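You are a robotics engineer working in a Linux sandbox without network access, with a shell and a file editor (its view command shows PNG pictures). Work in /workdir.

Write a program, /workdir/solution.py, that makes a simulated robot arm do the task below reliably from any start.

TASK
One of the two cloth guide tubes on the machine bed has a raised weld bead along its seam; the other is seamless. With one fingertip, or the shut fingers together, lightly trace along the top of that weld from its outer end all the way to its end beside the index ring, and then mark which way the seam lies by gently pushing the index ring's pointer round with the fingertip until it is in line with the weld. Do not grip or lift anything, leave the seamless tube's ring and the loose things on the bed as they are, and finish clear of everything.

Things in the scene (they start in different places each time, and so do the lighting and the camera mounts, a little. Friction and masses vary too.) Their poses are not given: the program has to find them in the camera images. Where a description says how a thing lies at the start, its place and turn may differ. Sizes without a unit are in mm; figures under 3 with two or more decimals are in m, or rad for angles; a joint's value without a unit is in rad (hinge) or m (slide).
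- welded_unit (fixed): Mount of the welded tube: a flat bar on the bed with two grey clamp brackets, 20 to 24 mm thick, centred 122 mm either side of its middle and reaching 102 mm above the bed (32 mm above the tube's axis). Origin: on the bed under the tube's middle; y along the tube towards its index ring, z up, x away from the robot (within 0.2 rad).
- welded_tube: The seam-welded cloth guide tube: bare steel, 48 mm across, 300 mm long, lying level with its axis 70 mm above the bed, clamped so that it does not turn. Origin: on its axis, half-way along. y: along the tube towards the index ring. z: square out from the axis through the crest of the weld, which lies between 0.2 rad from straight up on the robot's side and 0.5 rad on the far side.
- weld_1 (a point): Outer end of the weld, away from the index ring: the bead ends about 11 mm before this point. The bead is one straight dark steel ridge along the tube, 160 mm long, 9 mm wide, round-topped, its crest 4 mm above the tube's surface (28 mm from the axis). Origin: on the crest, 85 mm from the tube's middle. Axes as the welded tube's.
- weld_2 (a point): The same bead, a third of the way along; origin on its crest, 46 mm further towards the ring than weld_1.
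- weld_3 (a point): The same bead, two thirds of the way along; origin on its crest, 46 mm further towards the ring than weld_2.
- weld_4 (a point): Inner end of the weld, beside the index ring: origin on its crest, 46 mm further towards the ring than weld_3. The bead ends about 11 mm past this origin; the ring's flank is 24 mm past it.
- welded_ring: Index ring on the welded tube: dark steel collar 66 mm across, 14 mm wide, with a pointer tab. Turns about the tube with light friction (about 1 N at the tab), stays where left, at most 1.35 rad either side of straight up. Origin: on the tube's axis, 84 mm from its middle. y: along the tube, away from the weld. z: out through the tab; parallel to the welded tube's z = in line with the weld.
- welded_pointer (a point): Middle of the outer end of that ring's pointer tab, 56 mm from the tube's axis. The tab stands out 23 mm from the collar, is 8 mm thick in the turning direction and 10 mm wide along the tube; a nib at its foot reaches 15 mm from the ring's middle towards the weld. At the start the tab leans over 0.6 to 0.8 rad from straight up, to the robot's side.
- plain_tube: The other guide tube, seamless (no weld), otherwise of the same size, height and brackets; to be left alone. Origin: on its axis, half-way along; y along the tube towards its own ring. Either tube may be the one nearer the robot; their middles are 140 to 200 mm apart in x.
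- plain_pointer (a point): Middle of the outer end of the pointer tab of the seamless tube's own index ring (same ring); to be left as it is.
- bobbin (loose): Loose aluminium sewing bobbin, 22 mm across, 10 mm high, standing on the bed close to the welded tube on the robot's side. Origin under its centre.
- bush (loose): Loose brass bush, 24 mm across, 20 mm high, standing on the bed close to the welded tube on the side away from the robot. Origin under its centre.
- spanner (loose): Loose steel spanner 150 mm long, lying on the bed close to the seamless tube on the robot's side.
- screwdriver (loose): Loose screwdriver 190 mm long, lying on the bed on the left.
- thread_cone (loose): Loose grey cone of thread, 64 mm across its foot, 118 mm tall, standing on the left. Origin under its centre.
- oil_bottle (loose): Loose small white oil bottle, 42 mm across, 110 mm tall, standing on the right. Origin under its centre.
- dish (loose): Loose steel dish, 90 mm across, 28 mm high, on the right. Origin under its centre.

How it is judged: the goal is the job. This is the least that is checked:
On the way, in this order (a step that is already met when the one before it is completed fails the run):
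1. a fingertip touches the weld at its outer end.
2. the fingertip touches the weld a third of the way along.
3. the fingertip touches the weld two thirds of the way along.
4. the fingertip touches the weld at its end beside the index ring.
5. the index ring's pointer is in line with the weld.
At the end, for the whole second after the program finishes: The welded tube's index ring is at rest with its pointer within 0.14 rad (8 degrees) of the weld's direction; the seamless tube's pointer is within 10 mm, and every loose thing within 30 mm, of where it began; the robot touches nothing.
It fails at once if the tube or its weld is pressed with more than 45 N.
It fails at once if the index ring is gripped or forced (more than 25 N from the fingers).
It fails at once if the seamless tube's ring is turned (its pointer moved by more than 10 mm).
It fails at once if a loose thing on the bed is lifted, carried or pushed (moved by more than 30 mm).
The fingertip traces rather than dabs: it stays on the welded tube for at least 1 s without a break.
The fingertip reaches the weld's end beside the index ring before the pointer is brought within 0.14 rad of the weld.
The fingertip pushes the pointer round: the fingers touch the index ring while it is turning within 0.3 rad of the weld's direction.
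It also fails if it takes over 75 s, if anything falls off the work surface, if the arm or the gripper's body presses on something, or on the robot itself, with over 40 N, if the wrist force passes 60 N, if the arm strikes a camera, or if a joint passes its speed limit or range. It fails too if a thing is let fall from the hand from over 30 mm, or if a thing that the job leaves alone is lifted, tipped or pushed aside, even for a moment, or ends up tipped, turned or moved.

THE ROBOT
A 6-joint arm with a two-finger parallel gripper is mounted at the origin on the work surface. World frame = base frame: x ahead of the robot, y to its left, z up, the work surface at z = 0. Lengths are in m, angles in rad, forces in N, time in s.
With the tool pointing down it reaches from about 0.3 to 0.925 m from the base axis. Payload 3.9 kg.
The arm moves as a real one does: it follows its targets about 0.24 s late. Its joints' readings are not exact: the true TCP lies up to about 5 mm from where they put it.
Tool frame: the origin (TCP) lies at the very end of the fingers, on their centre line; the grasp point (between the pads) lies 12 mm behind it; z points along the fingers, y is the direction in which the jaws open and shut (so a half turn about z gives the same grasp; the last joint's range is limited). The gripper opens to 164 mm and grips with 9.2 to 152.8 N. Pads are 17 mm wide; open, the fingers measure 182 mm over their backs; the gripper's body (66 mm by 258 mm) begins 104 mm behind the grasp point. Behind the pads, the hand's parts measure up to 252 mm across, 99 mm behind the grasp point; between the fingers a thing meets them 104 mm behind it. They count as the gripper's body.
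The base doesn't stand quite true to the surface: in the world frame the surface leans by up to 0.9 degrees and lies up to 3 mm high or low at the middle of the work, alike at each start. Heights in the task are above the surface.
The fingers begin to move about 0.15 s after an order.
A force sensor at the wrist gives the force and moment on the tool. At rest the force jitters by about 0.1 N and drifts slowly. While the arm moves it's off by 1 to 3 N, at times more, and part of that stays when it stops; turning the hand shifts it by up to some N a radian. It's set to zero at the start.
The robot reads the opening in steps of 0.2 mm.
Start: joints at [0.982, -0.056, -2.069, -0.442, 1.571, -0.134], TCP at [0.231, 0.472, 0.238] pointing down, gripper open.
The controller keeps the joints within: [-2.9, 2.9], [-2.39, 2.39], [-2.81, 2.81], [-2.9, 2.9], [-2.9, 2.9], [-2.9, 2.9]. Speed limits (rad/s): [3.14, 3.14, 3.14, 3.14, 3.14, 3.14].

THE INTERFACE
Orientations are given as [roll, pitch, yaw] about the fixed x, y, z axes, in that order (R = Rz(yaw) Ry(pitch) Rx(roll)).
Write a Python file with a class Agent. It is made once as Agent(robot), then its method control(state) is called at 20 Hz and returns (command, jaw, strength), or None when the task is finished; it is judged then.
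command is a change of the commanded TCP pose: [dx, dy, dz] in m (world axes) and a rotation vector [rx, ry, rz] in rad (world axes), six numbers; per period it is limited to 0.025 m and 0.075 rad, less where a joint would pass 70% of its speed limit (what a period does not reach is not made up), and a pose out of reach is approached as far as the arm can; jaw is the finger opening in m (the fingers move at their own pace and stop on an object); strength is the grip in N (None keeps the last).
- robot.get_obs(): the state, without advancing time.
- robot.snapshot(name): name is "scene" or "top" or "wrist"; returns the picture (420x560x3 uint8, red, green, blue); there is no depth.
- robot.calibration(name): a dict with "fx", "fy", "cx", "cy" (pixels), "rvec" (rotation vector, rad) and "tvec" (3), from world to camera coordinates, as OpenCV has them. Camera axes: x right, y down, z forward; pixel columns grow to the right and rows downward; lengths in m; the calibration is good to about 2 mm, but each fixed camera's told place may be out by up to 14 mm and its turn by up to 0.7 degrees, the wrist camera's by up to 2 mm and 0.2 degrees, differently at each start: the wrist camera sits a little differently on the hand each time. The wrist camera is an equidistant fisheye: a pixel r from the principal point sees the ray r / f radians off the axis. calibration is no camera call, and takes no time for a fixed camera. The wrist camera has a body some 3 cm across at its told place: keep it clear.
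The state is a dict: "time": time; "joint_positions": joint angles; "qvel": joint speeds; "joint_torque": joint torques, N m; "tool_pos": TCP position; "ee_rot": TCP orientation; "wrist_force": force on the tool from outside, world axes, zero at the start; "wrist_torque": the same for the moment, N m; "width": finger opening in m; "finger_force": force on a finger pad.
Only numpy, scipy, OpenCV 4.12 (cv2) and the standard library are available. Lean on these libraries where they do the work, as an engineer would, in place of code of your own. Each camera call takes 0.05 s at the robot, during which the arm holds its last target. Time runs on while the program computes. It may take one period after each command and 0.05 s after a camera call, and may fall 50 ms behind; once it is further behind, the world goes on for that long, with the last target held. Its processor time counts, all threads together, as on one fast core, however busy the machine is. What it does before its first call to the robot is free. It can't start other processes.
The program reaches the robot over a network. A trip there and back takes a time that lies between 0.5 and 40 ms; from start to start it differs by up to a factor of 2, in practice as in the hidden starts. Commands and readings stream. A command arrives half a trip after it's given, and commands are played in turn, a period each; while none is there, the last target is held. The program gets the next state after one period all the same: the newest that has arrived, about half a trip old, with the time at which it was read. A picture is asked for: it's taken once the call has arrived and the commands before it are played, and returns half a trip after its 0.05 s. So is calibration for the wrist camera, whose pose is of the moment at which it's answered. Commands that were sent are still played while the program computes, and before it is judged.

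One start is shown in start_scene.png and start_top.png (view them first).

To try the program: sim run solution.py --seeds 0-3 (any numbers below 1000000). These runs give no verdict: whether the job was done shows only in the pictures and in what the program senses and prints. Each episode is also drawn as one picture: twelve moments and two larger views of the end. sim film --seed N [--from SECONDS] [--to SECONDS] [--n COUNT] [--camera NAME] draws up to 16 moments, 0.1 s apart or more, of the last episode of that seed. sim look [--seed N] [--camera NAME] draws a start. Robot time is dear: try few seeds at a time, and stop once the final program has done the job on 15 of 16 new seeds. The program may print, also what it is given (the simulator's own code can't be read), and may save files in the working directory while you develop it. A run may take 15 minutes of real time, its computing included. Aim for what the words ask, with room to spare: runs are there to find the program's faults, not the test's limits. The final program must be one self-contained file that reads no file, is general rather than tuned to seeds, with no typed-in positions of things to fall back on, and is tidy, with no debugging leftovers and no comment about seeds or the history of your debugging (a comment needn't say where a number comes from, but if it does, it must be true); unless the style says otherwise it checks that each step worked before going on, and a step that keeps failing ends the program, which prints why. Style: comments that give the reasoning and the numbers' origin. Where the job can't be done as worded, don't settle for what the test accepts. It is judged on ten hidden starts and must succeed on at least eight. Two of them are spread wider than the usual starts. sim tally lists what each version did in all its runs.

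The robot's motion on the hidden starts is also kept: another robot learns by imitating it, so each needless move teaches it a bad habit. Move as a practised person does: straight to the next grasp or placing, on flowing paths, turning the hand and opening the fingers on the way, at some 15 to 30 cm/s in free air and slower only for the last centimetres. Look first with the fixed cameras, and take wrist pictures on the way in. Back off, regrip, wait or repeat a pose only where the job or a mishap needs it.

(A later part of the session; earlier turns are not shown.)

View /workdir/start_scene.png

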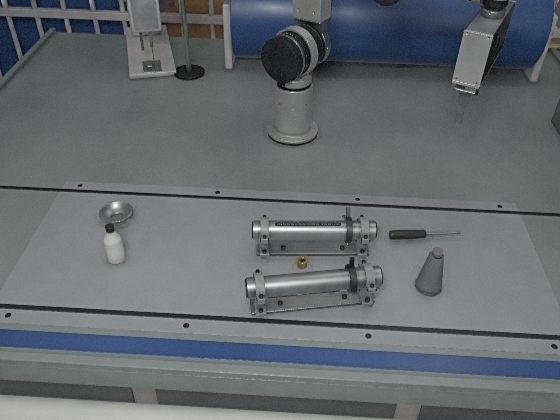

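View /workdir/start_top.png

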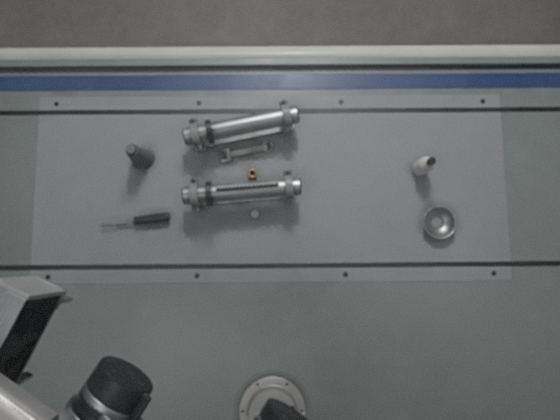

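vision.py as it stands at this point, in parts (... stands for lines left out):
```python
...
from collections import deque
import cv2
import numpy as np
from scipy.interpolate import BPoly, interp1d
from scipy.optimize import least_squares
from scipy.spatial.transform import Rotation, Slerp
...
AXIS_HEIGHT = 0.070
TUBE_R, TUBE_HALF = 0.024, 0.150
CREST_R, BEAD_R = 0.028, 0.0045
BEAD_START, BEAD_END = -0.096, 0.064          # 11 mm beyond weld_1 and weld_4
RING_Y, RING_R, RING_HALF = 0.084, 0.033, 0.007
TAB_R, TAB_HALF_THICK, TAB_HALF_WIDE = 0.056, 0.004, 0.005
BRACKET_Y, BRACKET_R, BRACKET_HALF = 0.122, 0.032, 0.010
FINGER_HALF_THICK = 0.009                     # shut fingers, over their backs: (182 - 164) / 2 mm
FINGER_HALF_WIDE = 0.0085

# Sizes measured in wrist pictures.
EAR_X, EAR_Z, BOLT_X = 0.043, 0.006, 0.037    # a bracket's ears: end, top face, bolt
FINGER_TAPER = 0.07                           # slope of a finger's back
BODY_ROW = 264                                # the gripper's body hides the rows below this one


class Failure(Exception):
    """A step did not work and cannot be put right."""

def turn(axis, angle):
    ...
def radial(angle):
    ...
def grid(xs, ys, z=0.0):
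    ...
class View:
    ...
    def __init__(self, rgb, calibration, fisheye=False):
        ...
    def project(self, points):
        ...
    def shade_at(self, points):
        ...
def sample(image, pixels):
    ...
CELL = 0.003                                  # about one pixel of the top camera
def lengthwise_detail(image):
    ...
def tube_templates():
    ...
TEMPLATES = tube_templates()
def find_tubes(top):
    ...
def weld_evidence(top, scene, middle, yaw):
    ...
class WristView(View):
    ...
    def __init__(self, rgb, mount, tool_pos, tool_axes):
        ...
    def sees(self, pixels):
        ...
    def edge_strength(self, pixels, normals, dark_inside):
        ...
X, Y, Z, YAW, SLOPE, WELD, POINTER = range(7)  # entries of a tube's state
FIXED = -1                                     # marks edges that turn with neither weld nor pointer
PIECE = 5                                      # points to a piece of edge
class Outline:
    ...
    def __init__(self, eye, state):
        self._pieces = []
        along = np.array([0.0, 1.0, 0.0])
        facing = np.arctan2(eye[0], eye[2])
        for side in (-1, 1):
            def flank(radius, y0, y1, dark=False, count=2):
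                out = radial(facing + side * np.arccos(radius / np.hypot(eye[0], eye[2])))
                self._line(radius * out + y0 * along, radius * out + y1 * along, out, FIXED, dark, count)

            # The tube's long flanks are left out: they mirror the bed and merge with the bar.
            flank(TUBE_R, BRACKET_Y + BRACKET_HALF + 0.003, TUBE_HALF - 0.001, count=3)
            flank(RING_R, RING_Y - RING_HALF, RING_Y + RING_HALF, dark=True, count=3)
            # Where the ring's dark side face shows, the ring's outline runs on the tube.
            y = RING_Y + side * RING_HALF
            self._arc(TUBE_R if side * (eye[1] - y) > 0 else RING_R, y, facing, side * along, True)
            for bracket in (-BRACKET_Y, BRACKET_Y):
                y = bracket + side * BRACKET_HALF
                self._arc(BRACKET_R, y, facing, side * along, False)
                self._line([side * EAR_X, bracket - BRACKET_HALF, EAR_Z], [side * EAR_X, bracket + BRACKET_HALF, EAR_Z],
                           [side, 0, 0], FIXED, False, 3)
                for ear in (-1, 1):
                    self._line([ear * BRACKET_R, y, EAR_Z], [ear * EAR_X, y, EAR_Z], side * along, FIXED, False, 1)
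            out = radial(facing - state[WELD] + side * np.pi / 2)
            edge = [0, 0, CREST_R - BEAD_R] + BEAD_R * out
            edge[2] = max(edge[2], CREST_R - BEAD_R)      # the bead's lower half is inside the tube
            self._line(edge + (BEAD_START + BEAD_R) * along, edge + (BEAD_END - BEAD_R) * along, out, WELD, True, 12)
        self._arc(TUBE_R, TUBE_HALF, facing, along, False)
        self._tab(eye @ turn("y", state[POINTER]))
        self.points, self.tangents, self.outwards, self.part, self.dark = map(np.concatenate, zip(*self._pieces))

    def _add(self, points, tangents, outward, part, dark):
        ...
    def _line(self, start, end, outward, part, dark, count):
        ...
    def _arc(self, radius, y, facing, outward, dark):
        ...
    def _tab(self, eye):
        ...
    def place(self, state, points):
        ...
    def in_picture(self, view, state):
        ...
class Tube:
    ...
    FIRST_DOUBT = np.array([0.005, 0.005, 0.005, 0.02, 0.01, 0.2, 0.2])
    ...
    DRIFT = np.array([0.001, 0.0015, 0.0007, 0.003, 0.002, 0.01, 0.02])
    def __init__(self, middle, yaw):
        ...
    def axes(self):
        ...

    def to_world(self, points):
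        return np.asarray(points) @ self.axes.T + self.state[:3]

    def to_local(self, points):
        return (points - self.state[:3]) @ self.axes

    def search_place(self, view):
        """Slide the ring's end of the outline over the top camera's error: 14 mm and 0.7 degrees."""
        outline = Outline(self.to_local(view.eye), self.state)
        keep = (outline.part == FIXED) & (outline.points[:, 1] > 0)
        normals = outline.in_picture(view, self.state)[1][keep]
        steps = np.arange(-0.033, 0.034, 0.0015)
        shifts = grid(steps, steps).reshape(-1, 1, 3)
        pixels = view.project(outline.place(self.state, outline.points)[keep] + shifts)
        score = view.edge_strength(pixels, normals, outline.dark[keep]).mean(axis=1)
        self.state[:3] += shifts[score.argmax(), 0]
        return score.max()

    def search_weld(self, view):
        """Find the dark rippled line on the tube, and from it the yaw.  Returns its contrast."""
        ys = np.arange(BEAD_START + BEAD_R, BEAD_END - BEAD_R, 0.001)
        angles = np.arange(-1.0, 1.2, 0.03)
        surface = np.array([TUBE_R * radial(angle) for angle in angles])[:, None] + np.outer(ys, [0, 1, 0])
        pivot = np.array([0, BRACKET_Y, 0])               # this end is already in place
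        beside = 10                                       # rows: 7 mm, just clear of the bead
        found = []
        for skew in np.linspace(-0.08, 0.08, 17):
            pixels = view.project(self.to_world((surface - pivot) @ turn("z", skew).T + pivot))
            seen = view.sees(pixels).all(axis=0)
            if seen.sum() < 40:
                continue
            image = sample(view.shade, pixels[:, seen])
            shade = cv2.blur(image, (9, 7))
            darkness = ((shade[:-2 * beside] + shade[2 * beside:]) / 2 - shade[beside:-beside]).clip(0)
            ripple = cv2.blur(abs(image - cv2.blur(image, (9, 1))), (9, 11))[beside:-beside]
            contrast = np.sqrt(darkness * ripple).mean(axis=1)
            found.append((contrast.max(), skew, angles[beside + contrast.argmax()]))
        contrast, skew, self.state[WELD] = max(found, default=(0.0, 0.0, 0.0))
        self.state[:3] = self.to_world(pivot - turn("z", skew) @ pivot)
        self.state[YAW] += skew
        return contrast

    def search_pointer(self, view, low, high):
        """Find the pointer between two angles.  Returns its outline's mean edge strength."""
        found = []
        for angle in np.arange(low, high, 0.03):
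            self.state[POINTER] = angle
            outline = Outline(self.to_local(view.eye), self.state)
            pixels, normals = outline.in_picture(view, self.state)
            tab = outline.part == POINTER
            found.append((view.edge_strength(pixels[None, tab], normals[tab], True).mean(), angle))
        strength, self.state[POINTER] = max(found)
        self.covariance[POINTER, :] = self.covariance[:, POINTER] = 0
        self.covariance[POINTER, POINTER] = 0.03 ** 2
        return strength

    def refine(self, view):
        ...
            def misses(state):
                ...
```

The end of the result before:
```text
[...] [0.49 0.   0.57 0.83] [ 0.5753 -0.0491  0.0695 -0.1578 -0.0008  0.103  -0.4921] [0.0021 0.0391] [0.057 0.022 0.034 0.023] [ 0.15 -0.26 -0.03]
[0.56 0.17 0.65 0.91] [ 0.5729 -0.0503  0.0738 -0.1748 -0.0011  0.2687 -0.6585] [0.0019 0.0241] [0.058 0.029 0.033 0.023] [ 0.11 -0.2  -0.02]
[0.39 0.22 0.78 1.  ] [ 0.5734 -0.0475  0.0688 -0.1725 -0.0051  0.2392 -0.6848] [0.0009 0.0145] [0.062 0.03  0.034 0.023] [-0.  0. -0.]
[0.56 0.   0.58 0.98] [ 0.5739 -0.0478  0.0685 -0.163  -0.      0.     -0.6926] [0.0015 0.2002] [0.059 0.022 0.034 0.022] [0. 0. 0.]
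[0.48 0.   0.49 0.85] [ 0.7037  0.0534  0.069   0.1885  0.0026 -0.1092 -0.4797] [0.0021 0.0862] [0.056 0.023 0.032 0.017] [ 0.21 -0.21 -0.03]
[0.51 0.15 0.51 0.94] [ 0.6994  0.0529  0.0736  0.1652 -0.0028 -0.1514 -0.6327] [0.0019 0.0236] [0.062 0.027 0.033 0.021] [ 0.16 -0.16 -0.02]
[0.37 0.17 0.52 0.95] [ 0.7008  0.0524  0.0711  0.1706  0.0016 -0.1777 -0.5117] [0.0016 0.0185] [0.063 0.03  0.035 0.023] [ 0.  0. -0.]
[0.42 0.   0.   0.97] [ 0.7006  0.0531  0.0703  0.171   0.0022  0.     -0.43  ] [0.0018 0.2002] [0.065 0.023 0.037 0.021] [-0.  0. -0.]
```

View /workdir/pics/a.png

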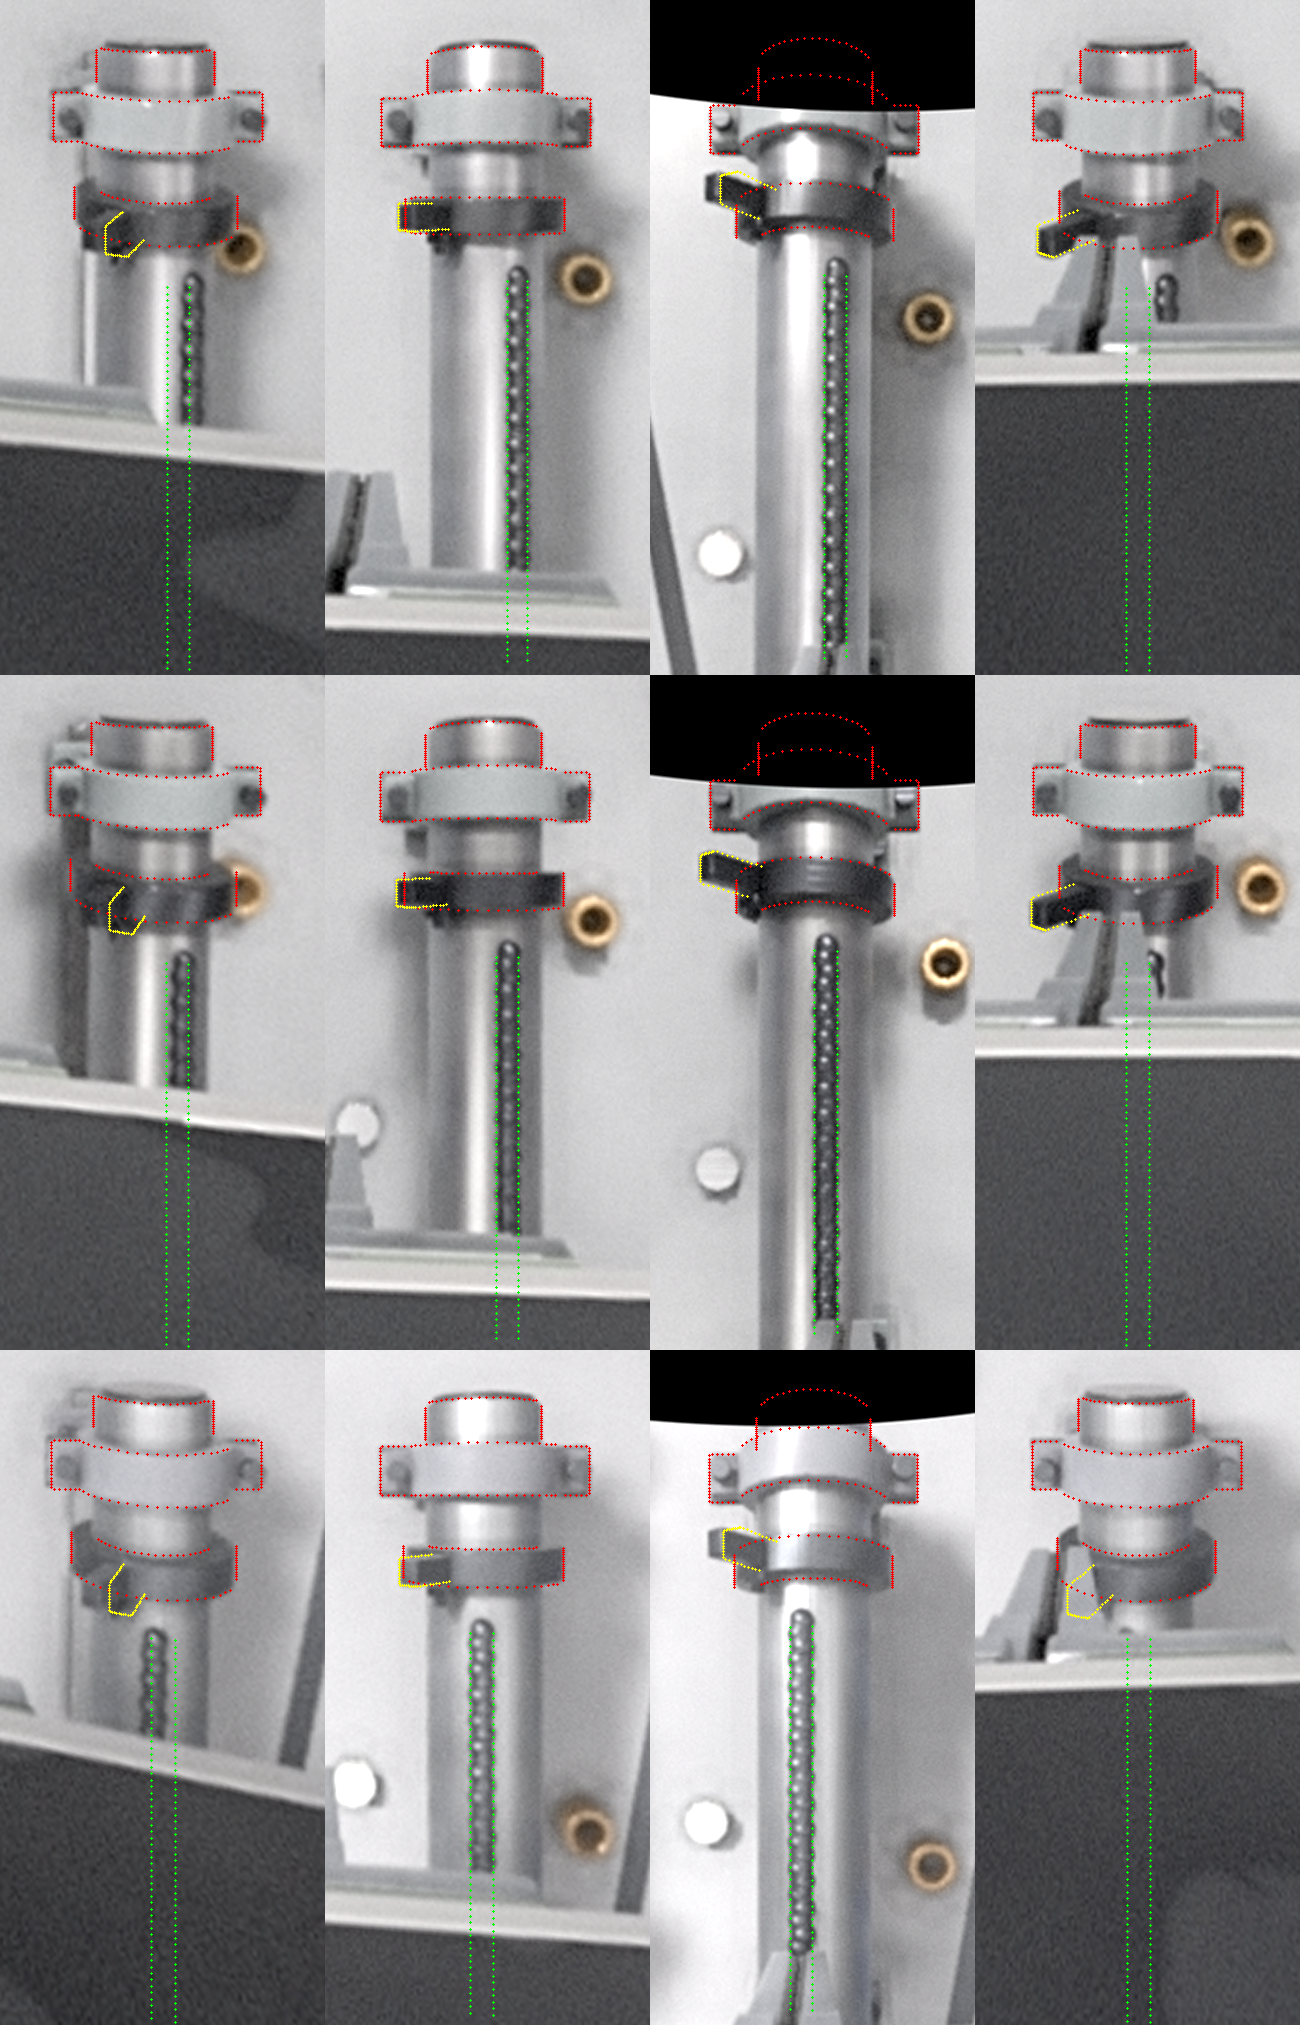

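```bash
cd /workdir; python3 - <<'E'
s=open('vision.py').read()
s=s.replace("""(outline.points[:, 1] > 0)
""","""(outline.points[:, 1] > 0)
        keep[::2] = False                                 # half the points do, in half the time
""").replace("np.arange(-0.033, 0.034, 0.0015)","np.arange(-0.036, 0.037, 0.002)")
s=s.replace("""            found.append((view.edge_strength(pixels[None, tab], normals[tab], True).mean(), angle))
""","""            pixels, normals = pixels[None, tab], normals[tab]
            # An edge between two of the tab's own faces has no bright ground outside it.
            bright = 1 + (sample(view.shade, pixels + 3 * normals) - ground) / 0.7
            found.append(((view.edge_strength(pixels, normals, True) * bright.clip(0, 1)).mean(), angle))
""").replace("""        found = []
        for angle in np.arange(low""","""        ground = np.median(view.shade[:BODY_ROW:4, ::4])
        found = []
        for angle in np.arange(low""")
s=s.replace("+ BEAD_R * out\n","+ BEAD_SEEN_R * out\n").replace("FINGER_TAPER = 0.07 ","BEAD_SEEN_R = 0.004                           # half the rippled bead's mean width\nFINGER_TAPER = 0.07 ")
open('vision.py','w').write(s)
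E
cat > motion.py <<'E'


# ---------------------------------------------------------------- motion

PERIOD = 0.05
UP = np.array([0.0, 0.0, 1.0])
FREE_SPEED, ACCELERATION = 0.28, 0.6
GRIP = 15.0                                   # the fingers only have to stay shut
CREEP_SPEED = 0.006
TOUCH_FORCE, TRACE_FORCE, STOP_FORCE = 1.5, 4.0, 20.0
TRACE_SPEED, PUSH_SPEED = 0.04, 0.04
TRACE_GAIN = 0.0001
# At these two places the fingertip covers the bead's ends, yet clears bracket and pointer's nib.
TRACE_FROM, TRACE_TO = BEAD_START + 0.006, BEAD_END - 0.008
PUSH_DEPTH = 0.009                            # fingertip below the tab's corner: well off the collar
ALIGNED = 0.07                                # half the allowed error


def bezier(controls):
    """Points of a smooth curve, which stays within the hull of its control points."""
    return BPoly(np.array(controls)[:, None], [0, 1])(np.linspace(0, 1, 200))


def timed(path, speed, first_speed=0.0, last_speed=0.0):
    """One point of a path for each period, within the acceleration limit along it and in bends."""
    legs = np.diff(path, axis=0)
    lengths = np.linalg.norm(legs, axis=1) + 1e-9
    bend = np.linalg.norm(np.diff(legs / lengths[:, None], axis=0), axis=1) / lengths[1:]
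    limit = np.r_[first_speed ** 2, np.minimum(speed ** 2, ACCELERATION / (bend + 1e-9)), last_speed ** 2]
    distance = np.r_[0, lengths.cumsum()]
    speeds = np.sqrt((limit + 2 * ACCELERATION * abs(distance - distance[:, None])).min(axis=1))
    times = np.r_[0, (2 * lengths / (speeds[:-1] + speeds[1:])).cumsum()]
    count = max(round(times[-1] / PERIOD), 1)
    return interp1d(times, path, axis=0)(np.linspace(0, times[-1], count + 1)[1:])


def hand_over(tube, lean=0.0):
    """Fingers down, leaning about the tube's axis, with the wrist camera on the ring's side."""
    return Rotation.from_euler("ZY", [tube.state[YAW], lean]) * Rotation.from_euler("xyz", [np.pi, 0, np.pi / 2])


def beside_pointer(angle, side, gap=0.0):
    """Where the upright fingertip is (tube frame) when it meets the tab; side -1 is the robot's.

    It meets the tab's corner with its back, or, once the tab leans away, the face with its edge.
    """
    corner = TAB_R * radial(angle) + TAB_HALF_THICK * radial(angle + side * np.pi / 2)
    reach = FINGER_HALF_THICK + PUSH_DEPTH * max(FINGER_TAPER, -side * np.tan(angle))
    return corner + [side * (reach + gap), RING_Y, -PUSH_DEPTH]


class Agent:
    """The job is one generator, which yields a command for each period."""

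    def __init__(self, robot):
        cv2.setNumThreads(1)                  # the time of all threads counts
        self.robot = robot
        self.states = deque(maxlen=8)
        self.job = self.do_job()

    def control(self, state):
        self.note(state)
        return next(self.job, None)

    # -- sensing

    def note(self, state):
        if not self.states or state["time"] > self.states[-1]["time"]:
            self.states.append(state)

    @property
    def position(self):
        return np.array(self.states[-1]["tool_pos"])

    def force(self, count=1):
        """Mean of the last few wrist force readings."""
        return np.mean([state["wrist_force"] for state in self.states][-count:], axis=0)

    def wrist_mount(self):
        """The wrist camera's calibration in the tool frame.  The arm has to be at rest."""
        calibration = self.robot.calibration("wrist")
        to_camera = Rotation.from_rotvec(calibration["rvec"])
        return dict(calibration, rvec=(to_camera * self.attitude).as_rotvec(),
                    tvec=to_camera.apply(self.position) + calibration["tvec"])

    def wrist_view(self):
        """A picture on the move: the hand's pose is interpolated to the start of the camera call."""
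        rgb = self.robot.snapshot("wrist")
        self.note(self.robot.get_obs())
        times, places, angles = ([state[key] for state in self.states] for key in ("time", "tool_pos", "ee_rot"))
        taken = times[-1] - PERIOD
        return WristView(rgb, self.mount, interp1d(times, places, axis=0)(taken),
                         Slerp(times, Rotation.from_euler("xyz", angles))(taken).as_matrix())

    # -- moving

    def step(self, target, attitude=None):
        """The command that takes the commanded pose to a new one."""
        attitude = self.attitude if attitude is None else attitude
        command = np.r_[target - self.target, (attitude * self.attitude.inv()).as_rotvec()]
        self.target, self.attitude, self.velocity = target, attitude, command[:3] / PERIOD
        return command, 0.0, GRIP

    def follow(self, path, speed, last_speed=0.0, attitude=None, limit=STOP_FORCE):
        """Follow a path from the present speed on, turning the hand on the way."""
        points = timed(path, speed, np.linalg.norm(self.velocity), last_speed)
        turning = Slerp([0, 1], Rotation.concatenate([self.attitude, self.attitude if attitude is None else attitude]))
        for point, share in zip(points, np.linspace(0, 1, len(points) + 1)[1:]):
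            yield self.step(point, turning(share ** 2 * (3 - 2 * share)))
            if np.linalg.norm(self.force()) > limit:
                raise Failure("the hand ran into something")

    def curve_to(self, *controls):
        """A curve that carries on in the direction in which the hand is moving."""
        return bezier([self.target, self.target + 0.15 * self.velocity, *controls])

    def arrive(self, within):
        """Let the lagging arm catch up with its target."""
        for _ in range(20):
            if np.linalg.norm(self.position - self.target) < within:
                return
            yield self.step(self.target)

    # -- the job

    def do_job(self):
        self.target, self.velocity = self.position, np.zeros(3)
        self.attitude = Rotation.from_euler("xyz", self.states[-1]["ee_rot"])
        self.mount = self.wrist_mount()
        try:
            tube = yield from self.approach()
            yield from self.trace_weld(tube)
            yield from self.align_pointer(tube)
        except Failure as failure:
            print("Giving up:", failure)
            self.velocity = np.zeros(3)
            yield from self.follow(self.curve_to(self.position + 0.06 * UP), FREE_SPEED, limit=np.inf)
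            yield from self.arrive(0.005)

    def approach(self):
        """Fly in over the welded tube towards the weld's outer end, and locate it on the way."""
        top, scene = (View(self.robot.snapshot(name), self.robot.calibration(name)) for name in ("top", "scene"))
        for middle, yaw in sorted(find_tubes(top), key=lambda found: -weld_evidence(top, scene, *found)):
            tube = Tube(middle, yaw)
            # The hand passes 50 mm over the tallest things.  It is some 40 mm behind its target,
            # so that at the end of this leg the camera is right over the ring.
            path = self.curve_to(*tube.to_world([[-0.03, 0.08, 0.13], [-0.005, -0.035, 0.10]]))
            yield from self.follow(path, FREE_SPEED, 0.13, hand_over(tube))
            view = self.wrist_view()
            if tube.search_place(view) > 0.3 and tube.search_weld(view) > 0.08 and tube.refine(view) > 0.6:
                return tube
        raise Failure("found no tube with a weld")

    def trace_weld(self, tube):
        # Leaning the fingers half-way towards the weld keeps their flat end on the bead's top and
        # off the tube beside it, while the wide gripper body stays high above the other tube.
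        lean = tube.state[WELD] / 2
        attitude = hand_over(tube, lean)
        out = attitude.apply([0, 0, -1])

        def on_weld(y):
            return tube.to_world((CREST_R - BEAD_R) * radial(tube.state[WELD]) + [0, y, 0]) + BEAD_R * out

        start = on_weld(TRACE_FROM)
        yield from self.follow(self.curve_to(start + 0.05 * out, start + 0.012 * out), 0.15, 0.03, attitude)
        view = self.wrist_view()
        if tube.search_pointer(view, -1.1, -0.35) < 0.2 or tube.refine(view) < 0.6:
            raise Failure("the close picture does not fit the tube")
        start, end = on_weld(TRACE_FROM), on_weld(TRACE_TO)
        yield from self.follow(self.curve_to(start + 0.006 * out, start + 0.004 * out), 0.03, CREEP_SPEED)
        zero = yield from self.touch(start, out)
        yield from self.slide(start, end, out, zero)

    def touch(self, surface, out):
        zero = self.force(4)
        while (self.force() - zero) @ out < TOUCH_FORCE:
            if (self.target - surface) @ out < -0.01:
                raise Failure("the weld is not where it was seen")
            yield self.step(self.target - CREEP_SPEED * PERIOD * out)
        return zero

    def slide(self, start, end, out, zero):
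        height = (self.position - start) @ out - 0.0003
        for point in [start] * 12 + list(timed(bezier([start, end]), TRACE_SPEED)) + [end] * 8:
            press = (self.force() - zero) @ out
            if press > STOP_FORCE:
                raise Failure("the fingertip pressed too hard on the weld")
            height += TRACE_GAIN * PERIOD * (press - TRACE_FORCE)
            yield self.step(point + height * out)

    def align_pointer(self, tube):
        weld = tube.state[WELD]
        for _ in range(1):
            pointer = tube.state[POINTER]
            side = np.sign(pointer - weld)
            here, ready = tube.to_local(self.target), beside_pointer(pointer, side, gap=0.005)
            over = max(TAB_R + 0.025, here[2])
            yield from self.follow(tube.to_world(bezier([here, [*here[:2], over], [ready[0], here[1], over], [*ready[:2], over], ready])), 0.15,
                                   attitude=hand_over(tube))
            arc = [beside_pointer(angle, side) for angle in np.linspace(pointer, weld, 100)]
            yield from self.follow(tube.to_world(np.r_[np.linspace(ready, arc[0], 10)[:-1], arc]), PUSH_SPEED, limit=10)
            yield from self.arrive(0.0007)
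            away = arc[-1] + [side * 0.015, 0, 0.005]
            yield from self.follow(tube.to_world(bezier([arc[-1], away, [*away[:2], TAB_R + 0.045]])), 0.15)
            yield from self.arrive(0.005)
            view = self.wrist_view()
            tube.search_pointer(view, weld - 0.5, weld + 0.5)
            tube.refine(view)
            print(tube.state)
E
cat > dbg.py <<'E'


# ---- development wrapper
import pickle as _pk, time as _tm
np.set_printoptions(precision=4,suppress=True,linewidth=200)
_D=dict(log=[],pics=[],fits=[])
def _wrap(name):
    f=getattr(Tube,name)
    def g(self,*a,**k):
        t=_tm.thread_time(); b=self.state.copy(); r=f(self,*a,**k)
        print('  %.2f'%(_D['log'][-1][0]['time']),name,np.round(r,2),self.state,'%.3f'%(_tm.thread_time()-t)); _D['fits'].append((name,len(_D['pics'])-1,b,self.state.copy(),r)); return r
    setattr(Tube,name,g)
for _n in ('search_place','search_weld','search_pointer','refine'): _wrap(_n)
_wi=WristView.__init__
def _w(self,*a): _D['pics'].append(a); _wi(self,*a)
WristView.__init__=_w
_A=Agent
class Agent(_A):
    def control(self,st):
        o=_A.control(self,st)
        g=self.job; ph=[]
        while g is not None and hasattr(g,'gi_code'): ph.append(g.gi_code.co_name); g=g.gi_yieldfrom
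        _D['log'].append((st,self.target.copy(),'/'.join(ph[1:])))
        if o is None:
            n='r_%d'%(_D['pics'][0][0].astype(np.int64).sum()%1000000); _pk.dump(_D,open('/workdir/data/%s.pkl'%n,'wb')); print('saved',n)
        return o
E
cat > go.sh <<'E'
#!/bin/bash
cd /workdir; cat vision.py motion.py > solution.py; cat solution.py dbg.py > dev.py
sim run dev.py --seeds $1 | tee last.txt
awk '/^seed [0-9]+:/{s=$2;sub(":","",s)} /saved/{print "mv data/"$2".pkl data/run"s".pkl"}' last.txt | sh
E
chmod +x go.sh; ./go.sh 2
cat > lg.py <<'E'
import pickle,sys,numpy as np
from solution import *
np.set_printoptions(precision=2,suppress=True,linewidth=200)
d=pickle.load(open(f'data/run{sys.argv[1]}.pkl','rb')); t=Tube([0,0,0],0); t.state=[f for f in d['fits'] if f[1]==1][-1][3]
for st,p,ph in d['log'][::int(sys.argv[2])]:
    if not ph.startswith('approach'): print('%.2f'%st['time'],ph[:3],ph.split('/')[-1],1000*t.to_local(p),1000*t.to_local(st['tool_pos']),st['wrist_force']@t.axes)
E
python3 lg.py 2 1
```

```text
seed 2: ran (14.82 s, 0.21 s of it while the program computed)
  peaks (forces smoothed over 0.04 s; joint_speed as a share of its limit): {'wrist_N': 15.2, 'joint_speed': 0.24}
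  printed:
      2.87 search_place 0.56 [ 0.5764 -0.0491  0.07   -0.15    0.      0.15   -0.7   ] 0.035
      2.87 search_weld 0.2 [ 0.5764 -0.0491  0.07   -0.15    0.      0.08   -0.7   ] 0.026
      2.87 refine 0.9 [ 0.5736 -0.0487  0.0703 -0.1699 -0.002   0.2389 -0.6747] 0.021
      3.62 search_pointer 0.77 [ 0.5736 -0.0487  0.0703 -0.1699 -0.002   0.2389 -0.68  ] 0.047
      3.62 refine 0.96 [ 0.5729 -0.0484  0.0683 -0.1731 -0.0004  0.2507 -0.6785] 0.019
      13.38 search_pointer 0.16 [ 0.5729 -0.0484  0.0683 -0.1731 -0.0004  0.2507  0.6507] 0.055
      13.38 refine 0.88 [ 0.573  -0.0479  0.0679 -0.1732 -0.0025  0.2556  0.6533] 0.017
    [ 0.573  -0.0479  0.0679 -0.1732 -0.0025  0.2556  0.6533]
    saved r_863849
seed 2 drawn, picture: /workdir/pics/film_12_2.png
1 run
2.92 tra follow [  7.89 -35.09  99.65] [-15.39  15.63 111.43] [ 0.63 -0.04 -0.03]
3.02 tra follow [  9.1  -42.11  97.13] [ -5.66  -3.12 107.43] [ 1.05 -1.45 -0.37]
3.07 tra follow [ 10.   -49.    94.17] [ -2.24 -10.64 105.73] [ 0.23 -0.36 -0.09]
3.12 tra follow [ 10.64 -55.72  90.77] [  0.69 -17.57 104.1 ] [0.42 0.15 0.24]
3.17 tra follow [ 11.06 -62.18  86.88] [  3.19 -24.25 102.33] [0.46 0.15 0.36]
3.22 tra follow [ 11.29 -68.32  82.48] [  5.29 -30.83 100.27] [-0.01 -0.71 -0.13]
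3.27 tra follow [ 11.34 -74.    77.51] [  7.31 -37.36  98.05] [ 0.05 -0.15  0.58]
3.32 tra follow [ 11.19 -79.1   71.93] [  8.7  -43.97  95.25] [ 0.49 -0.4   0.76]
3.37 tra follow [ 10.86 -83.42  65.75] [  9.62 -50.56  91.9 ] [ 0.05 -0.35  0.6 ]
3.42 tra follow [ 10.34 -86.78  59.01] [ 10.28 -56.92  88.05] [ 0.14 -0.3   0.48]
3.47 tra follow [  9.73 -88.86  52.53] [ 10.73 -62.94  83.77] [-0.41 -0.45  0.79]
3.52 tra follow [  9.18 -89.8   47.33] [ 10.97 -68.54  78.97] [0.85 0.27 0.91]
3.57 tra follow [  8.76 -90.12  43.57] [ 10.99 -73.55  73.7 ] [ 0.16 -0.21  0.55]
3.62 tra follow [  8.49 -90.17  41.31] [ 10.77 -77.78  68.07] [ 0.01 -1.31  0.24]
3.67 tra follow [  8.3  -90.2   39.79] [ 10.39 -81.2   62.49] [ 0.45 -1.44  0.08]
3.77 tra follow [  8.09 -90.21  38.27] [  9.26 -85.85  52.14] [-0.18 -0.12 -0.56]
3.83 tra follow [  7.86 -90.2   36.76] [  8.72 -87.04  48.68] [ 0.01 -0.16 -0.6 ]
3.88 tra follow [  7.6  -90.17  35.25] [  8.52 -87.92  46.05] [-0.07 -0.07 -0.25]
3.92 tra follow [  7.31 -90.11  33.74] [  8.66 -88.57  44.03] [ 0.05  0.11 -0.06]
3.98 tra follow [  7.01 -90.03  32.24] [  9.13 -89.13  42.56] [ 0.47 -0.    0.26]
4.03 tra follow [  6.84 -90.    31.2 ] [  9.3  -89.47  41.03] [ 0.62 -0.4   0.01]
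4.08 tra touch [  6.81 -90.    30.91] [  9.02 -89.65  39.26] [ 0.8  -0.17  0.06]
4.12 tra touch [  6.77 -90.    30.61] [  8.58 -89.71  37.46] [-0.12 -0.39  0.11]
4.17 tra touch [  6.74 -90.    30.31] [  8.1  -89.73  35.79] [-0.51 -0.18 -0.04]
4.22 tra touch [  6.7  -90.    30.01] [  7.76 -89.76  34.47] [ 0.1   0.21 -0.12]
4.28 tra touch [  6.66 -90.    29.72] [  7.51 -89.8   33.41] [ 0.29  0.06 -0.05]
4.33 tra touch [  6.63 -90.    29.42] [  7.34 -89.8   32.57] [ 0.47 -0.03 -0.26]
4.38 tra touch [  6.59 -90.    29.12] [  7.2  -89.82  31.91] [0.23 0.07 0.12]
4.42 tra touch [  6.56 -90.    28.82] [  7.1  -89.82  31.35] [ 0.09 -0.03  0.28]
4.47 tra touch [  6.52 -90.    28.52] [  6.99 -89.85  30.86] [0.2  0.32 0.28]
4.53 tra touch [  6.49 -90.    28.23] [  6.91 -89.84  30.43] [0.21 0.2  0.24]
4.58 tra touch [  6.45 -90.    27.93] [  6.84 -89.84  30.03] [0.29 0.55 0.5 ]
4.62 tra touch [  6.41 -90.    27.63] [  6.78 -89.86  29.66] [0.34 0.09 0.17]
4.67 tra touch [  6.38 -90.    27.33] [  6.74 -89.85  29.33] [ 0.23 -0.03  0.42]
4.72 tra touch [  6.34 -90.    27.03] [  6.66 -89.85  28.96] [ 0.41 -0.02  0.35]
4.78 tra touch [  6.31 -90.    26.74] [  6.62 -89.85  28.65] [0.82 0.1  0.  ]
4.83 tra touch [  6.27 -90.    26.44] [  6.58 -89.86  28.35] [ 0.39  0.22 -0.11]
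4.88 tra slide [  6.43 -90.    27.74] [  6.56 -89.87  28.04] [ 0.45 -0.07  1.79]
4.92 tra slide [  6.43 -90.    27.76] [  6.65 -89.89  27.93] [-3.24  0.52  7.05]
4.97 tra slide [  6.43 -90.    27.78] [  6.69 -89.9   27.91] [-4.71  0.75  8.75]
5.03 tra slide [  6.43 -90.    27.8 ] [  6.7  -89.9   27.91] [-4.35  0.67  8.94]
5.08 tra slide [  6.44 -90.    27.82] [  6.7  -89.88  27.9 ] [-4.66  1.    8.93]
5.12 tra slide [  6.44 -90.    27.84] [  6.7  -89.9   27.91] [-4.44  0.81  8.89]
5.17 tra slide [  6.44 -90.    27.86] [  6.69 -89.89  27.9 ] [-4.7   1.12  8.81]
5.22 tra slide [  6.44 -90.    27.88] [  6.71 -89.91  27.92] [-4.75  0.91  8.73]
5.28 tra slide [  6.45 -90.    27.9 ] [  6.7  -89.88  27.91] [-4.65  0.73  8.94]
5.33 tra slide [  6.45 -90.    27.92] [  6.68 -89.88  27.9 ] [-4.47  0.82  8.97]
5.38 tra slide [  6.45 -90.    27.94] [  6.69 -89.89  27.9 ] [-4.54  1.09  8.83]
5.42 tra slide [  6.45 -90.    27.96] [  6.7  -89.9   27.91] [-4.59  0.89  8.82]
5.47 tra slide [  6.46 -89.24  27.98] [  6.69 -89.88  27.9 ] [-4.4   0.89  8.9 ]
5.53 tra slide [  6.46 -87.33  28.  ] [  6.69 -89.88  27.89] [-4.58  0.79  8.89]
5.58 tra slide [  6.46 -85.32  28.02] [  6.67 -89.88  27.88] [-4.2   0.74  9.02]
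5.62 tra slide [  6.46 -83.32  28.04] [  6.68 -89.89  27.89] [-3.95  0.69  9.04]
5.67 tra slide [  6.47 -81.31  28.07] [  6.68 -89.84  27.92] [-3.59 -1.46  8.79]
5.72 tra slide [  6.47 -79.3   28.08] [  6.64 -89.74  27.93] [-1.92 -4.47  8.12]
5.78 tra slide [  6.47 -77.29  28.1 ] [  6.63 -89.45  27.97] [-1.43 -6.48  7.31]
5.83 tra slide [  6.47 -75.28  28.11] [  6.69 -88.27  28.  ] [-2.64 -5.35  6.7 ]
5.88 tra slide [  6.47 -73.27  28.12] [  6.8  -86.83  28.07] [-2.61 -5.21  6.28]
5.92 tra slide [  6.47 -71.26  28.13] [  6.91 -85.18  28.14] [-2.78 -4.93  5.79]
5.97 tra slide [  6.47 -69.25  28.13] [  6.98 -83.31  28.19] [-2.22 -4.23  5.63]
6.03 tra slide [  6.48 -67.24  28.14] [  7.03 -81.42  28.21] [-1.88 -4.19  5.88]
6.08 tra slide [  6.48 -65.23  28.15] [  7.07 -79.48  28.24] [-2.11 -4.45  6.11]
6.12 tra slide [  6.48 -63.22  28.15] [  7.11 -77.54  28.28] [-1.78 -4.5   5.92]
6.17 tra slide [  6.48 -61.21  28.16] [  7.1  -75.58  28.27] [-1.82 -4.32  6.15]
6.22 tra slide [  6.48 -59.2   28.17] [  7.17 -73.63  28.33] [-1.8  -4.54  6.09]
6.28 tra slide [  6.48 -57.19  28.18] [  7.18 -71.64  28.34] [-1.67 -5.17  5.83]
6.33 tra slide [  6.48 -55.18  28.19] [  7.2  -69.67  28.36] [-1.68 -4.78  6.06]
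6.38 tra slide [  6.48 -53.17  28.2 ] [  7.21 -67.69  28.37] [-1.98 -4.51  6.06]
6.42 tra slide [  6.48 -51.16  28.2 ] [  7.25 -65.69  28.4 ] [-1.78 -4.95  6.18]
6.47 tra slide [  6.48 -49.15  28.21] [  7.26 -63.71  28.42] [-1.97 -4.72  6.39]
6.53 tra slide [  6.49 -47.14  28.22] [  7.31 -61.71  28.46] [-1.69 -5.29  6.22]
6.58 tra slide [  6.49 -45.13  28.23] [  7.32 -59.71  28.46] [-1.53 -5.1   5.99]
6.62 tra slide [  6.49 -43.12  28.24] [  7.35 -57.72  28.49] [-1.82 -5.28  6.7 ]
6.67 tra slide [  6.49 -41.11  28.25] [  7.36 -55.72  28.51] [-1.73 -5.1   6.35]
6.72 tra slide [  6.49 -39.11  28.26] [  7.38 -53.74  28.52] [-1.56 -4.69  6.66]
6.78 tra slide [  6.49 -37.1   28.28] [  7.38 -51.77  28.53] [-1.54 -5.01  7.02]
6.83 tra slide [  6.49 -35.09  28.3 ] [  7.38 -49.81  28.54] [-1.5  -5.45  7.92]
6.88 tra slide [  6.5  -33.08  28.32] [  7.35 -47.86  28.54] [-1.67 -5.85  8.55]
6.92 tra slide [  6.5  -31.07  28.34] [  7.33 -45.94  28.55] [-1.73 -5.93  8.75]
6.97 tra slide [  6.5  -29.06  28.36] [  7.29 -44.04  28.54] [-2.2  -6.75  8.85]
7.03 tra slide [  6.51 -27.05  28.38] [  7.25 -42.15  28.55] [-2.13 -6.55  9.33]
7.08 tra slide [  6.51 -25.04  28.41] [  7.17 -40.27  28.52] [-2.21 -7.27  9.7 ]
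7.12 tra slide [  6.51 -23.03  28.44] [  7.11 -38.41  28.51] [-2.23 -7.64 10.69]
7.17 tra slide [  6.52 -21.02  28.47] [  7.05 -36.52  28.5 ] [-2.68 -7.77 11.24]
7.22 tra slide [  6.52 -19.01  28.51] [  6.93 -34.64  28.46] [-3.23 -8.53 11.72]
7.28 tra slide [  6.53 -17.    28.55] [  6.83 -32.78  28.43] [-3.47 -9.42 12.77]
7.33 tra slide [  6.53 -14.99  28.58] [  6.74 -30.84  28.43] [-3.92 -8.81 11.63]
7.38 tra slide [  6.53 -12.98  28.62] [  6.67 -28.73  28.43] [-3.74 -8.14 11.14]
7.42 tra slide [  6.54 -10.97  28.64] [  6.62 -26.59  28.47] [-3.52 -8.22 10.02]
7.47 tra slide [ 6.54 -8.96 28.67] [  6.56 -24.36  28.47] [-3.29 -7.37  9.24]
7.53 tra slide [ 6.54 -6.95 28.69] [  6.5  -22.07  28.49] [-2.41 -6.09  8.38]
7.58 tra slide [ 6.54 -4.94 28.7 ] [  6.44 -19.73  28.54] [-2.04 -5.17  6.77]
7.62 tra slide [ 6.54 -2.93 28.7 ] [  6.37 -17.34  28.58] [-1.89 -4.1   5.04]
7.67 tra slide [ 6.54 -0.92 28.7 ] [  6.31 -15.04  28.55] [-1.51 -4.    4.83]
7.72 tra slide [ 6.54  1.09 28.7 ] [  6.27 -12.99  28.56] [-1.78 -4.15  4.48]
7.78 tra slide [ 6.54  3.1  28.71] [  6.29 -10.98  28.59] [-2.09 -3.52  4.71]
7.83 tra slide [ 6.54  5.1  28.71] [ 6.29 -9.   28.61] [-2.31 -4.3   5.25]
7.88 tra slide [ 6.54  7.11 28.71] [ 6.3  -7.02 28.62] [-2.28 -4.63  5.36]
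7.92 tra slide [ 6.55  9.12 28.72] [ 6.34 -5.06 28.66] [-2.3  -4.49  5.58]
7.97 tra slide [ 6.55 11.13 28.73] [ 6.36 -3.07 28.69] [-2.31 -4.66  6.04]
8.03 tra slide [ 6.55 13.14 28.74] [ 6.4  -1.1  28.72] [-2.21 -4.68  6.17]
8.07 tra slide [ 6.55 15.15 28.75] [ 6.41  0.86 28.71] [-2.63 -4.58  6.73]
8.12 tra slide [ 6.55 17.16 28.76] [ 6.44  2.81 28.76] [-2.2  -4.7   6.85]
8.18 tra slide [ 6.55 19.17 28.77] [ 6.47  4.78 28.79] [-2.42 -5.29  6.36]
8.22 tra slide [ 6.55 21.18 28.78] [ 6.5   6.76 28.81] [-2.57 -5.44  6.47]
8.28 tra slide [ 6.55 23.19 28.79] [ 6.53  8.75 28.84] [-2.53 -5.4   6.67]
8.32 tra slide [ 6.56 25.2  28.8 ] [ 6.55 10.76 28.86] [-2.34 -5.07  6.72]
8.38 tra slide [ 6.56 27.21 28.81] [ 6.58 12.72 28.88] [-2.62 -5.24  6.76]
8.43 tra slide [ 6.56 29.22 28.83] [ 6.62 14.71 28.91] [-1.8  -5.57  7.12]
8.47 tra slide [ 6.56 31.23 28.84] [ 6.64 16.7  28.93] [-1.77 -5.7   7.29]
8.53 tra slide [ 6.56 33.24 28.85] [ 6.66 18.68 28.96] [-2.01 -5.62  6.98]
8.57 tra slide [ 6.56 35.25 28.86] [ 6.7  20.68 28.99] [-2.2  -5.73  6.64]
8.62 tra slide [ 6.56 37.26 28.88] [ 6.73 22.66 29.01] [-2.21 -5.88  7.28]
8.68 tra slide [ 6.57 39.27 28.89] [ 6.75 24.67 29.03] [-2.09 -5.27  7.49]
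8.72 tra slide [ 6.57 41.28 28.91] [ 6.77 26.65 29.06] [-1.67 -5.68  6.82]
8.78 tra slide [ 6.57 43.29 28.92] [ 6.82 28.65 29.11] [-2.01 -5.99  7.42]
8.82 tra slide [ 6.57 45.3  28.94] [ 6.84 30.66 29.11] [-1.94 -5.96  7.54]
8.88 tra slide [ 6.57 47.31 28.95] [ 6.85 32.67 29.13] [-1.82 -5.75  7.42]
8.93 tra slide [ 6.57 49.31 28.97] [ 6.87 34.68 29.14] [-2.07 -5.74  7.33]
8.97 tra slide [ 6.58 51.32 28.98] [ 6.9  36.67 29.18] [-1.82 -5.86  7.72]
9.03 tra slide [ 6.58 53.33 29.  ] [ 6.93 38.69 29.22] [-2.31 -6.21  7.55]
9.07 tra slide [ 6.58 55.24 29.01] [ 6.95 40.7  29.21] [-2.29 -5.69  7.87]
9.12 tra slide [ 6.58 56.   29.03] [ 6.97 42.73 29.24] [-1.53 -6.08  7.58]
9.18 tra slide [ 6.58 56.   29.05] [ 6.98 44.76 29.26] [-1.75 -5.68  7.44]
9.22 tra slide [ 6.59 56.   29.06] [ 7.02 46.67 29.3 ] [-1.36 -5.58  6.96]
9.28 tra slide [ 6.59 56.   29.07] [ 7.04 48.34 29.32] [-1.31 -5.42  7.35]
9.32 tra slide [ 6.59 56.   29.09] [ 7.02 49.66 29.32] [-1.42 -5.35  7.57]
9.38 tra slide [ 6.59 56.   29.11] [ 7.   50.65 29.32] [-1.72 -5.27  7.66]
9.43 tra slide [ 6.59 56.   29.12] [ 7.01 51.35 29.35] [-1.69 -5.29  7.64]
9.47 tra slide [ 6.6  56.   29.14] [ 7.   51.85 29.34] [-1.46 -5.34  7.37]
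9.53 tra slide [ 6.6  56.   29.15] [ 7.   52.22 29.35] [-1.71 -5.65  7.2 ]
9.57 ali follow [ 6.59 56.   30.04] [ 6.99 52.48 29.36] [-1.66 -5.52  7.11]
9.62 ali follow [ 6.52 56.   32.17] [ 6.97 52.67 29.36] [-1.65 -5.41  7.24]
9.68 ali follow [ 6.19 56.   35.92] [ 6.95 52.84 29.37] [-1.32 -4.56  6.76]
9.72 ali follow [ 5.28 56.03 41.08] [ 6.9  53.03 29.37] [ 0.07 -4.41  5.79]
9.78 ali follow [ 3.27 56.11 47.51] [ 6.49 53.7  29.56] [ 0.28 -0.6  -0.91]
9.82 ali follow [-0.09 56.35 54.19] [ 5.89 54.61 30.61] [ 0.31  0.02 -1.69]
9.88 ali follow [-4.58 56.81 60.16] [ 5.56 54.97 33.07] [ 0.09 -0.13 -2.08]
9.93 ali follow [-10.    57.59  65.25] [ 5.33 55.3  37.06] [ 0.64 -0.61 -0.84]
9.97 ali follow [-16.14  58.77  69.35] [ 4.32 55.65 41.83] [ 1.62 -0.68  0.  ]
10.03 ali follow [-22.77  60.46  72.4 ] [ 2.26 56.03 46.91] [0.66 0.63 0.35]
10.07 ali follow [-29.58  62.74  74.24] [-0.74 56.57 52.07] [ 0.96 -0.58 -0.  ]
10.12 ali follow [-35.76  65.46  74.68] [-4.49 57.28 57.06] [ 1.22 -0.66  0.42]
10.18 ali follow [-40.89  68.4   73.83] [-9.26 58.26 61.48] [ 0.66 -0.27  0.59]
10.22 ali follow [-44.97  71.42  71.79] [-14.56  59.57  65.17] [ 0.42 -0.81  0.6 ]
10.28 ali follow [-48.09  74.45  68.59] [-19.95  61.31  68.14] [ 0.37 -0.57  0.63]
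10.32 ali follow [-50.36  77.4   64.04] [-25.32  63.38  70.12] [ 0.47 -0.73  0.48]
10.38 ali follow [-51.86  80.15  57.83] [-30.42  65.74  70.99] [-0.79 -0.52  1.21]
10.43 ali follow [-52.58  82.18  50.66] [-35.04  68.23  70.67] [-0.57 -0.4   1.  ]
10.47 ali follow [-52.82  83.3   44.03] [-39.03  70.86  69.17] [-0.86 -0.3   0.69]
10.53 ali follow [-52.88  83.79  38.82] [-42.33  73.49  66.42] [-0.51  0.29  0.85]
10.57 ali follow [-52.89  83.96  35.09] [-44.98  76.01  62.83] [-0.52  0.39  0.41]
10.62 ali follow [-52.89  84.    32.94] [-46.89  78.17  58.49] [-0.14  0.54  0.33]
10.68 ali follow [-52.89  84.    32.09] [-48.46  79.92  53.66] [ 0.06  0.92 -0.3 ]
10.72 ali follow [-51.33  84.    32.09] [-49.68  81.24  48.96] [-0.34  0.76 -0.59]
10.78 ali follow [-49.34  84.    32.09] [-50.63  82.22  44.82] [-0.2   0.41 -0.58]
10.82 ali follow [-47.78  84.    32.19] [-51.22  82.92  41.49] [-0.6  -0.2  -0.74]
10.88 ali follow [-46.47  84.    33.37] [-51.26  83.39  39.01] [-0.87 -0.02 -0.56]
10.93 ali follow [-44.94  84.    34.65] [-50.79  83.67  37.19] [-0.09 -0.3  -0.22]
10.97 ali follow [-43.36  84.    35.88] [-50.02  83.82  35.91] [0.27 0.07 0.01]
11.03 ali follow [-41.75  84.    37.05] [-49.51  83.89  34.88] [-0.3  -0.23  0.06]
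11.07 ali follow [-40.09  84.    38.16] [-48.97  83.87  34.22] [-0.7  -0.11 -0.4 ]
11.12 ali follow [-38.39  84.    39.22] [-47.69  84.    34.48] [-5.67 -0.54  4.16]
11.18 ali follow [-36.66  84.    40.21] [-46.06  84.15  35.22] [-4.31 -0.6   3.22]
11.22 ali follow [-34.89  84.    41.14] [-44.4   84.32  36.07] [-3.31 -0.95  2.79]
11.28 ali follow [-33.09  84.    42.01] [-42.74  84.45  36.99] [-3.03 -0.43  2.58]
11.32 ali follow [-31.26  84.    42.81] [-41.08  84.57  37.91] [-2.82 -1.11  1.68]
11.38 ali follow [-29.41  84.    43.54] [-39.38  84.62  38.85] [-2.48 -1.02  1.65]
11.43 ali follow [-27.53  84.    44.21] [-37.62  84.63  39.78] [-2.32 -0.09  1.89]
11.47 ali follow [-25.62  84.    44.82] [-35.84  84.59  40.68] [-2.16 -0.21  1.77]
11.53 ali follow [-23.7   84.    45.35] [-34.05  84.53  41.52] [-1.79  0.45  0.9 ]
11.57 ali follow [-21.76  84.    45.82] [-32.22  84.47  42.31] [-1.43  0.65  0.77]
11.62 ali follow [-19.8   84.    46.21] [-30.42  84.43  43.03] [-1.01  1.1   0.38]
11.68 ali follow [-17.83  84.    46.54] [-28.58  84.36  43.68] [-1.67  0.36  0.3 ]
11.72 ali follow [-15.85  84.    46.8 ] [-26.71  84.32  44.28] [-1.13  0.87  0.69]
11.78 ali follow [-13.86  84.    46.98] [-24.81  84.25  44.83] [-1.02  0.91  0.4 ]
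11.82 ali follow [-11.87  84.    47.1 ] [-22.9   84.21  45.32] [-1.13  0.38  0.21]
11.88 ali follow [-9.87 84.   47.14] [-20.96  84.18  45.76] [-0.84  0.63  0.12]
11.93 ali follow [-7.87 84.   47.1 ] [-19.01  84.16  46.13] [-1.03  0.48  0.11]
11.97 ali follow [-5.88 84.   46.96] [-17.05  84.12  46.41] [-0.72  0.77  0.11]
12.03 ali follow [-3.9  84.   46.72] [-15.06  84.12  46.66] [-0.94  0.46 -0.47]
12.07 ali follow [-2.03 84.   46.4 ] [-13.1  84.1  46.8] [-0.92  0.48 -0.67]
12.12 ali follow [-1.29 84.   46.24] [-11.11  84.1   46.88] [-0.97  0.52 -0.78]
12.18 ali arrive [-1.29 84.   46.24] [-9.12 84.09 46.9 ] [-1.26  0.81 -0.02]
12.22 ali arrive [-1.29 84.   46.24] [-7.2  84.11 46.88] [-0.65  0.25  0.05]
12.28 ali arrive [-1.29 84.   46.24] [-5.59 84.1  46.76] [-0.88  0.2   0.2 ]
12.32 ali arrive [-1.29 84.   46.24] [-4.36 84.1  46.64] [-0.89  0.49 -0.06]
12.38 ali arrive [-1.29 84.   46.24] [-3.43 84.12 46.55] [-0.91  0.79 -0.18]
12.43 ali arrive [-1.29 84.   46.24] [-2.77 84.1  46.49] [-0.99  0.83 -0.35]
12.47 ali arrive [-1.29 84.   46.24] [-2.32 84.1  46.44] [-1.16  0.27 -0.29]
12.53 ali arrive [-1.29 84.   46.24] [-2.  84.1 46.4] [-0.82  0.07 -0.33]
12.57 ali follow [-1.98 84.   46.5 ] [-1.77 84.08 46.38] [-0.95  0.23 -0.38]
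12.62 ali follow [-3.93 84.   47.55] [-1.6  84.09 46.39] [-1.08  0.06 -0.36]
12.68 ali follow [-6.67 84.   50.02] [-1.54 84.08 46.39] [-1.07 -0.02 -0.22]
12.72 ali follow [-9.51 84.   54.34] [-1.57 84.09 46.39] [-0.15  0.06 -0.36]
12.78 ali follow [-11.98  84.    60.52] [-1.64 84.06 46.92] [ 0.78  0.36 -0.52]
12.82 ali follow [-13.77  84.    67.74] [-2.4  83.97 48.08] [ 0.56  0.19 -0.18]
12.88 ali follow [-14.93  84.    75.1 ] [-4.04 83.79 49.8 ] [ 0.11  0.44 -0.8 ]
12.93 ali follow [-15.66  84.    82.51] [-5.99 83.57 52.57] [-0.14 -0.4  -1.12]
12.97 ali follow [-16.05  84.    89.16] [-7.91 83.49 56.52] [ 0.7  -0.04 -0.46]
13.03 ali follow [-16.21  84.    94.34] [-10.23  83.44  60.94] [-0.53  0.08 -0.55]
13.07 ali follow [-16.27  84.    98.04] [-12.08  83.45  66.18] [-0.21 -0.32 -0.49]
13.12 ali follow [-16.28  84.   100.24] [-13.24  83.49  72.05] [-0.19  0.25  0.27]
13.18 ali follow [-16.29  84.   101.  ] [-14.    83.53  77.94] [-0.09 -0.12  0.27]
13.22 ali arrive [-16.29  84.   101.  ] [-14.62  83.56  83.33] [-0.05  0.02  0.43]
13.28 ali arrive [-16.29  84.   101.  ] [-15.05  83.6   87.99] [0.03 0.73 0.88]
13.32 ali arrive [-16.29  84.   101.  ] [-15.36  83.66  91.73] [0.13 0.14 0.63]
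13.38 ali arrive [-16.29  84.   101.  ] [-15.59  83.73  94.51] [ 0.3  -0.09  0.37]
13.43   [-16.29  84.   101.  ] [-15.82  83.79  96.48] [-0.05 -0.32  0.42]
```

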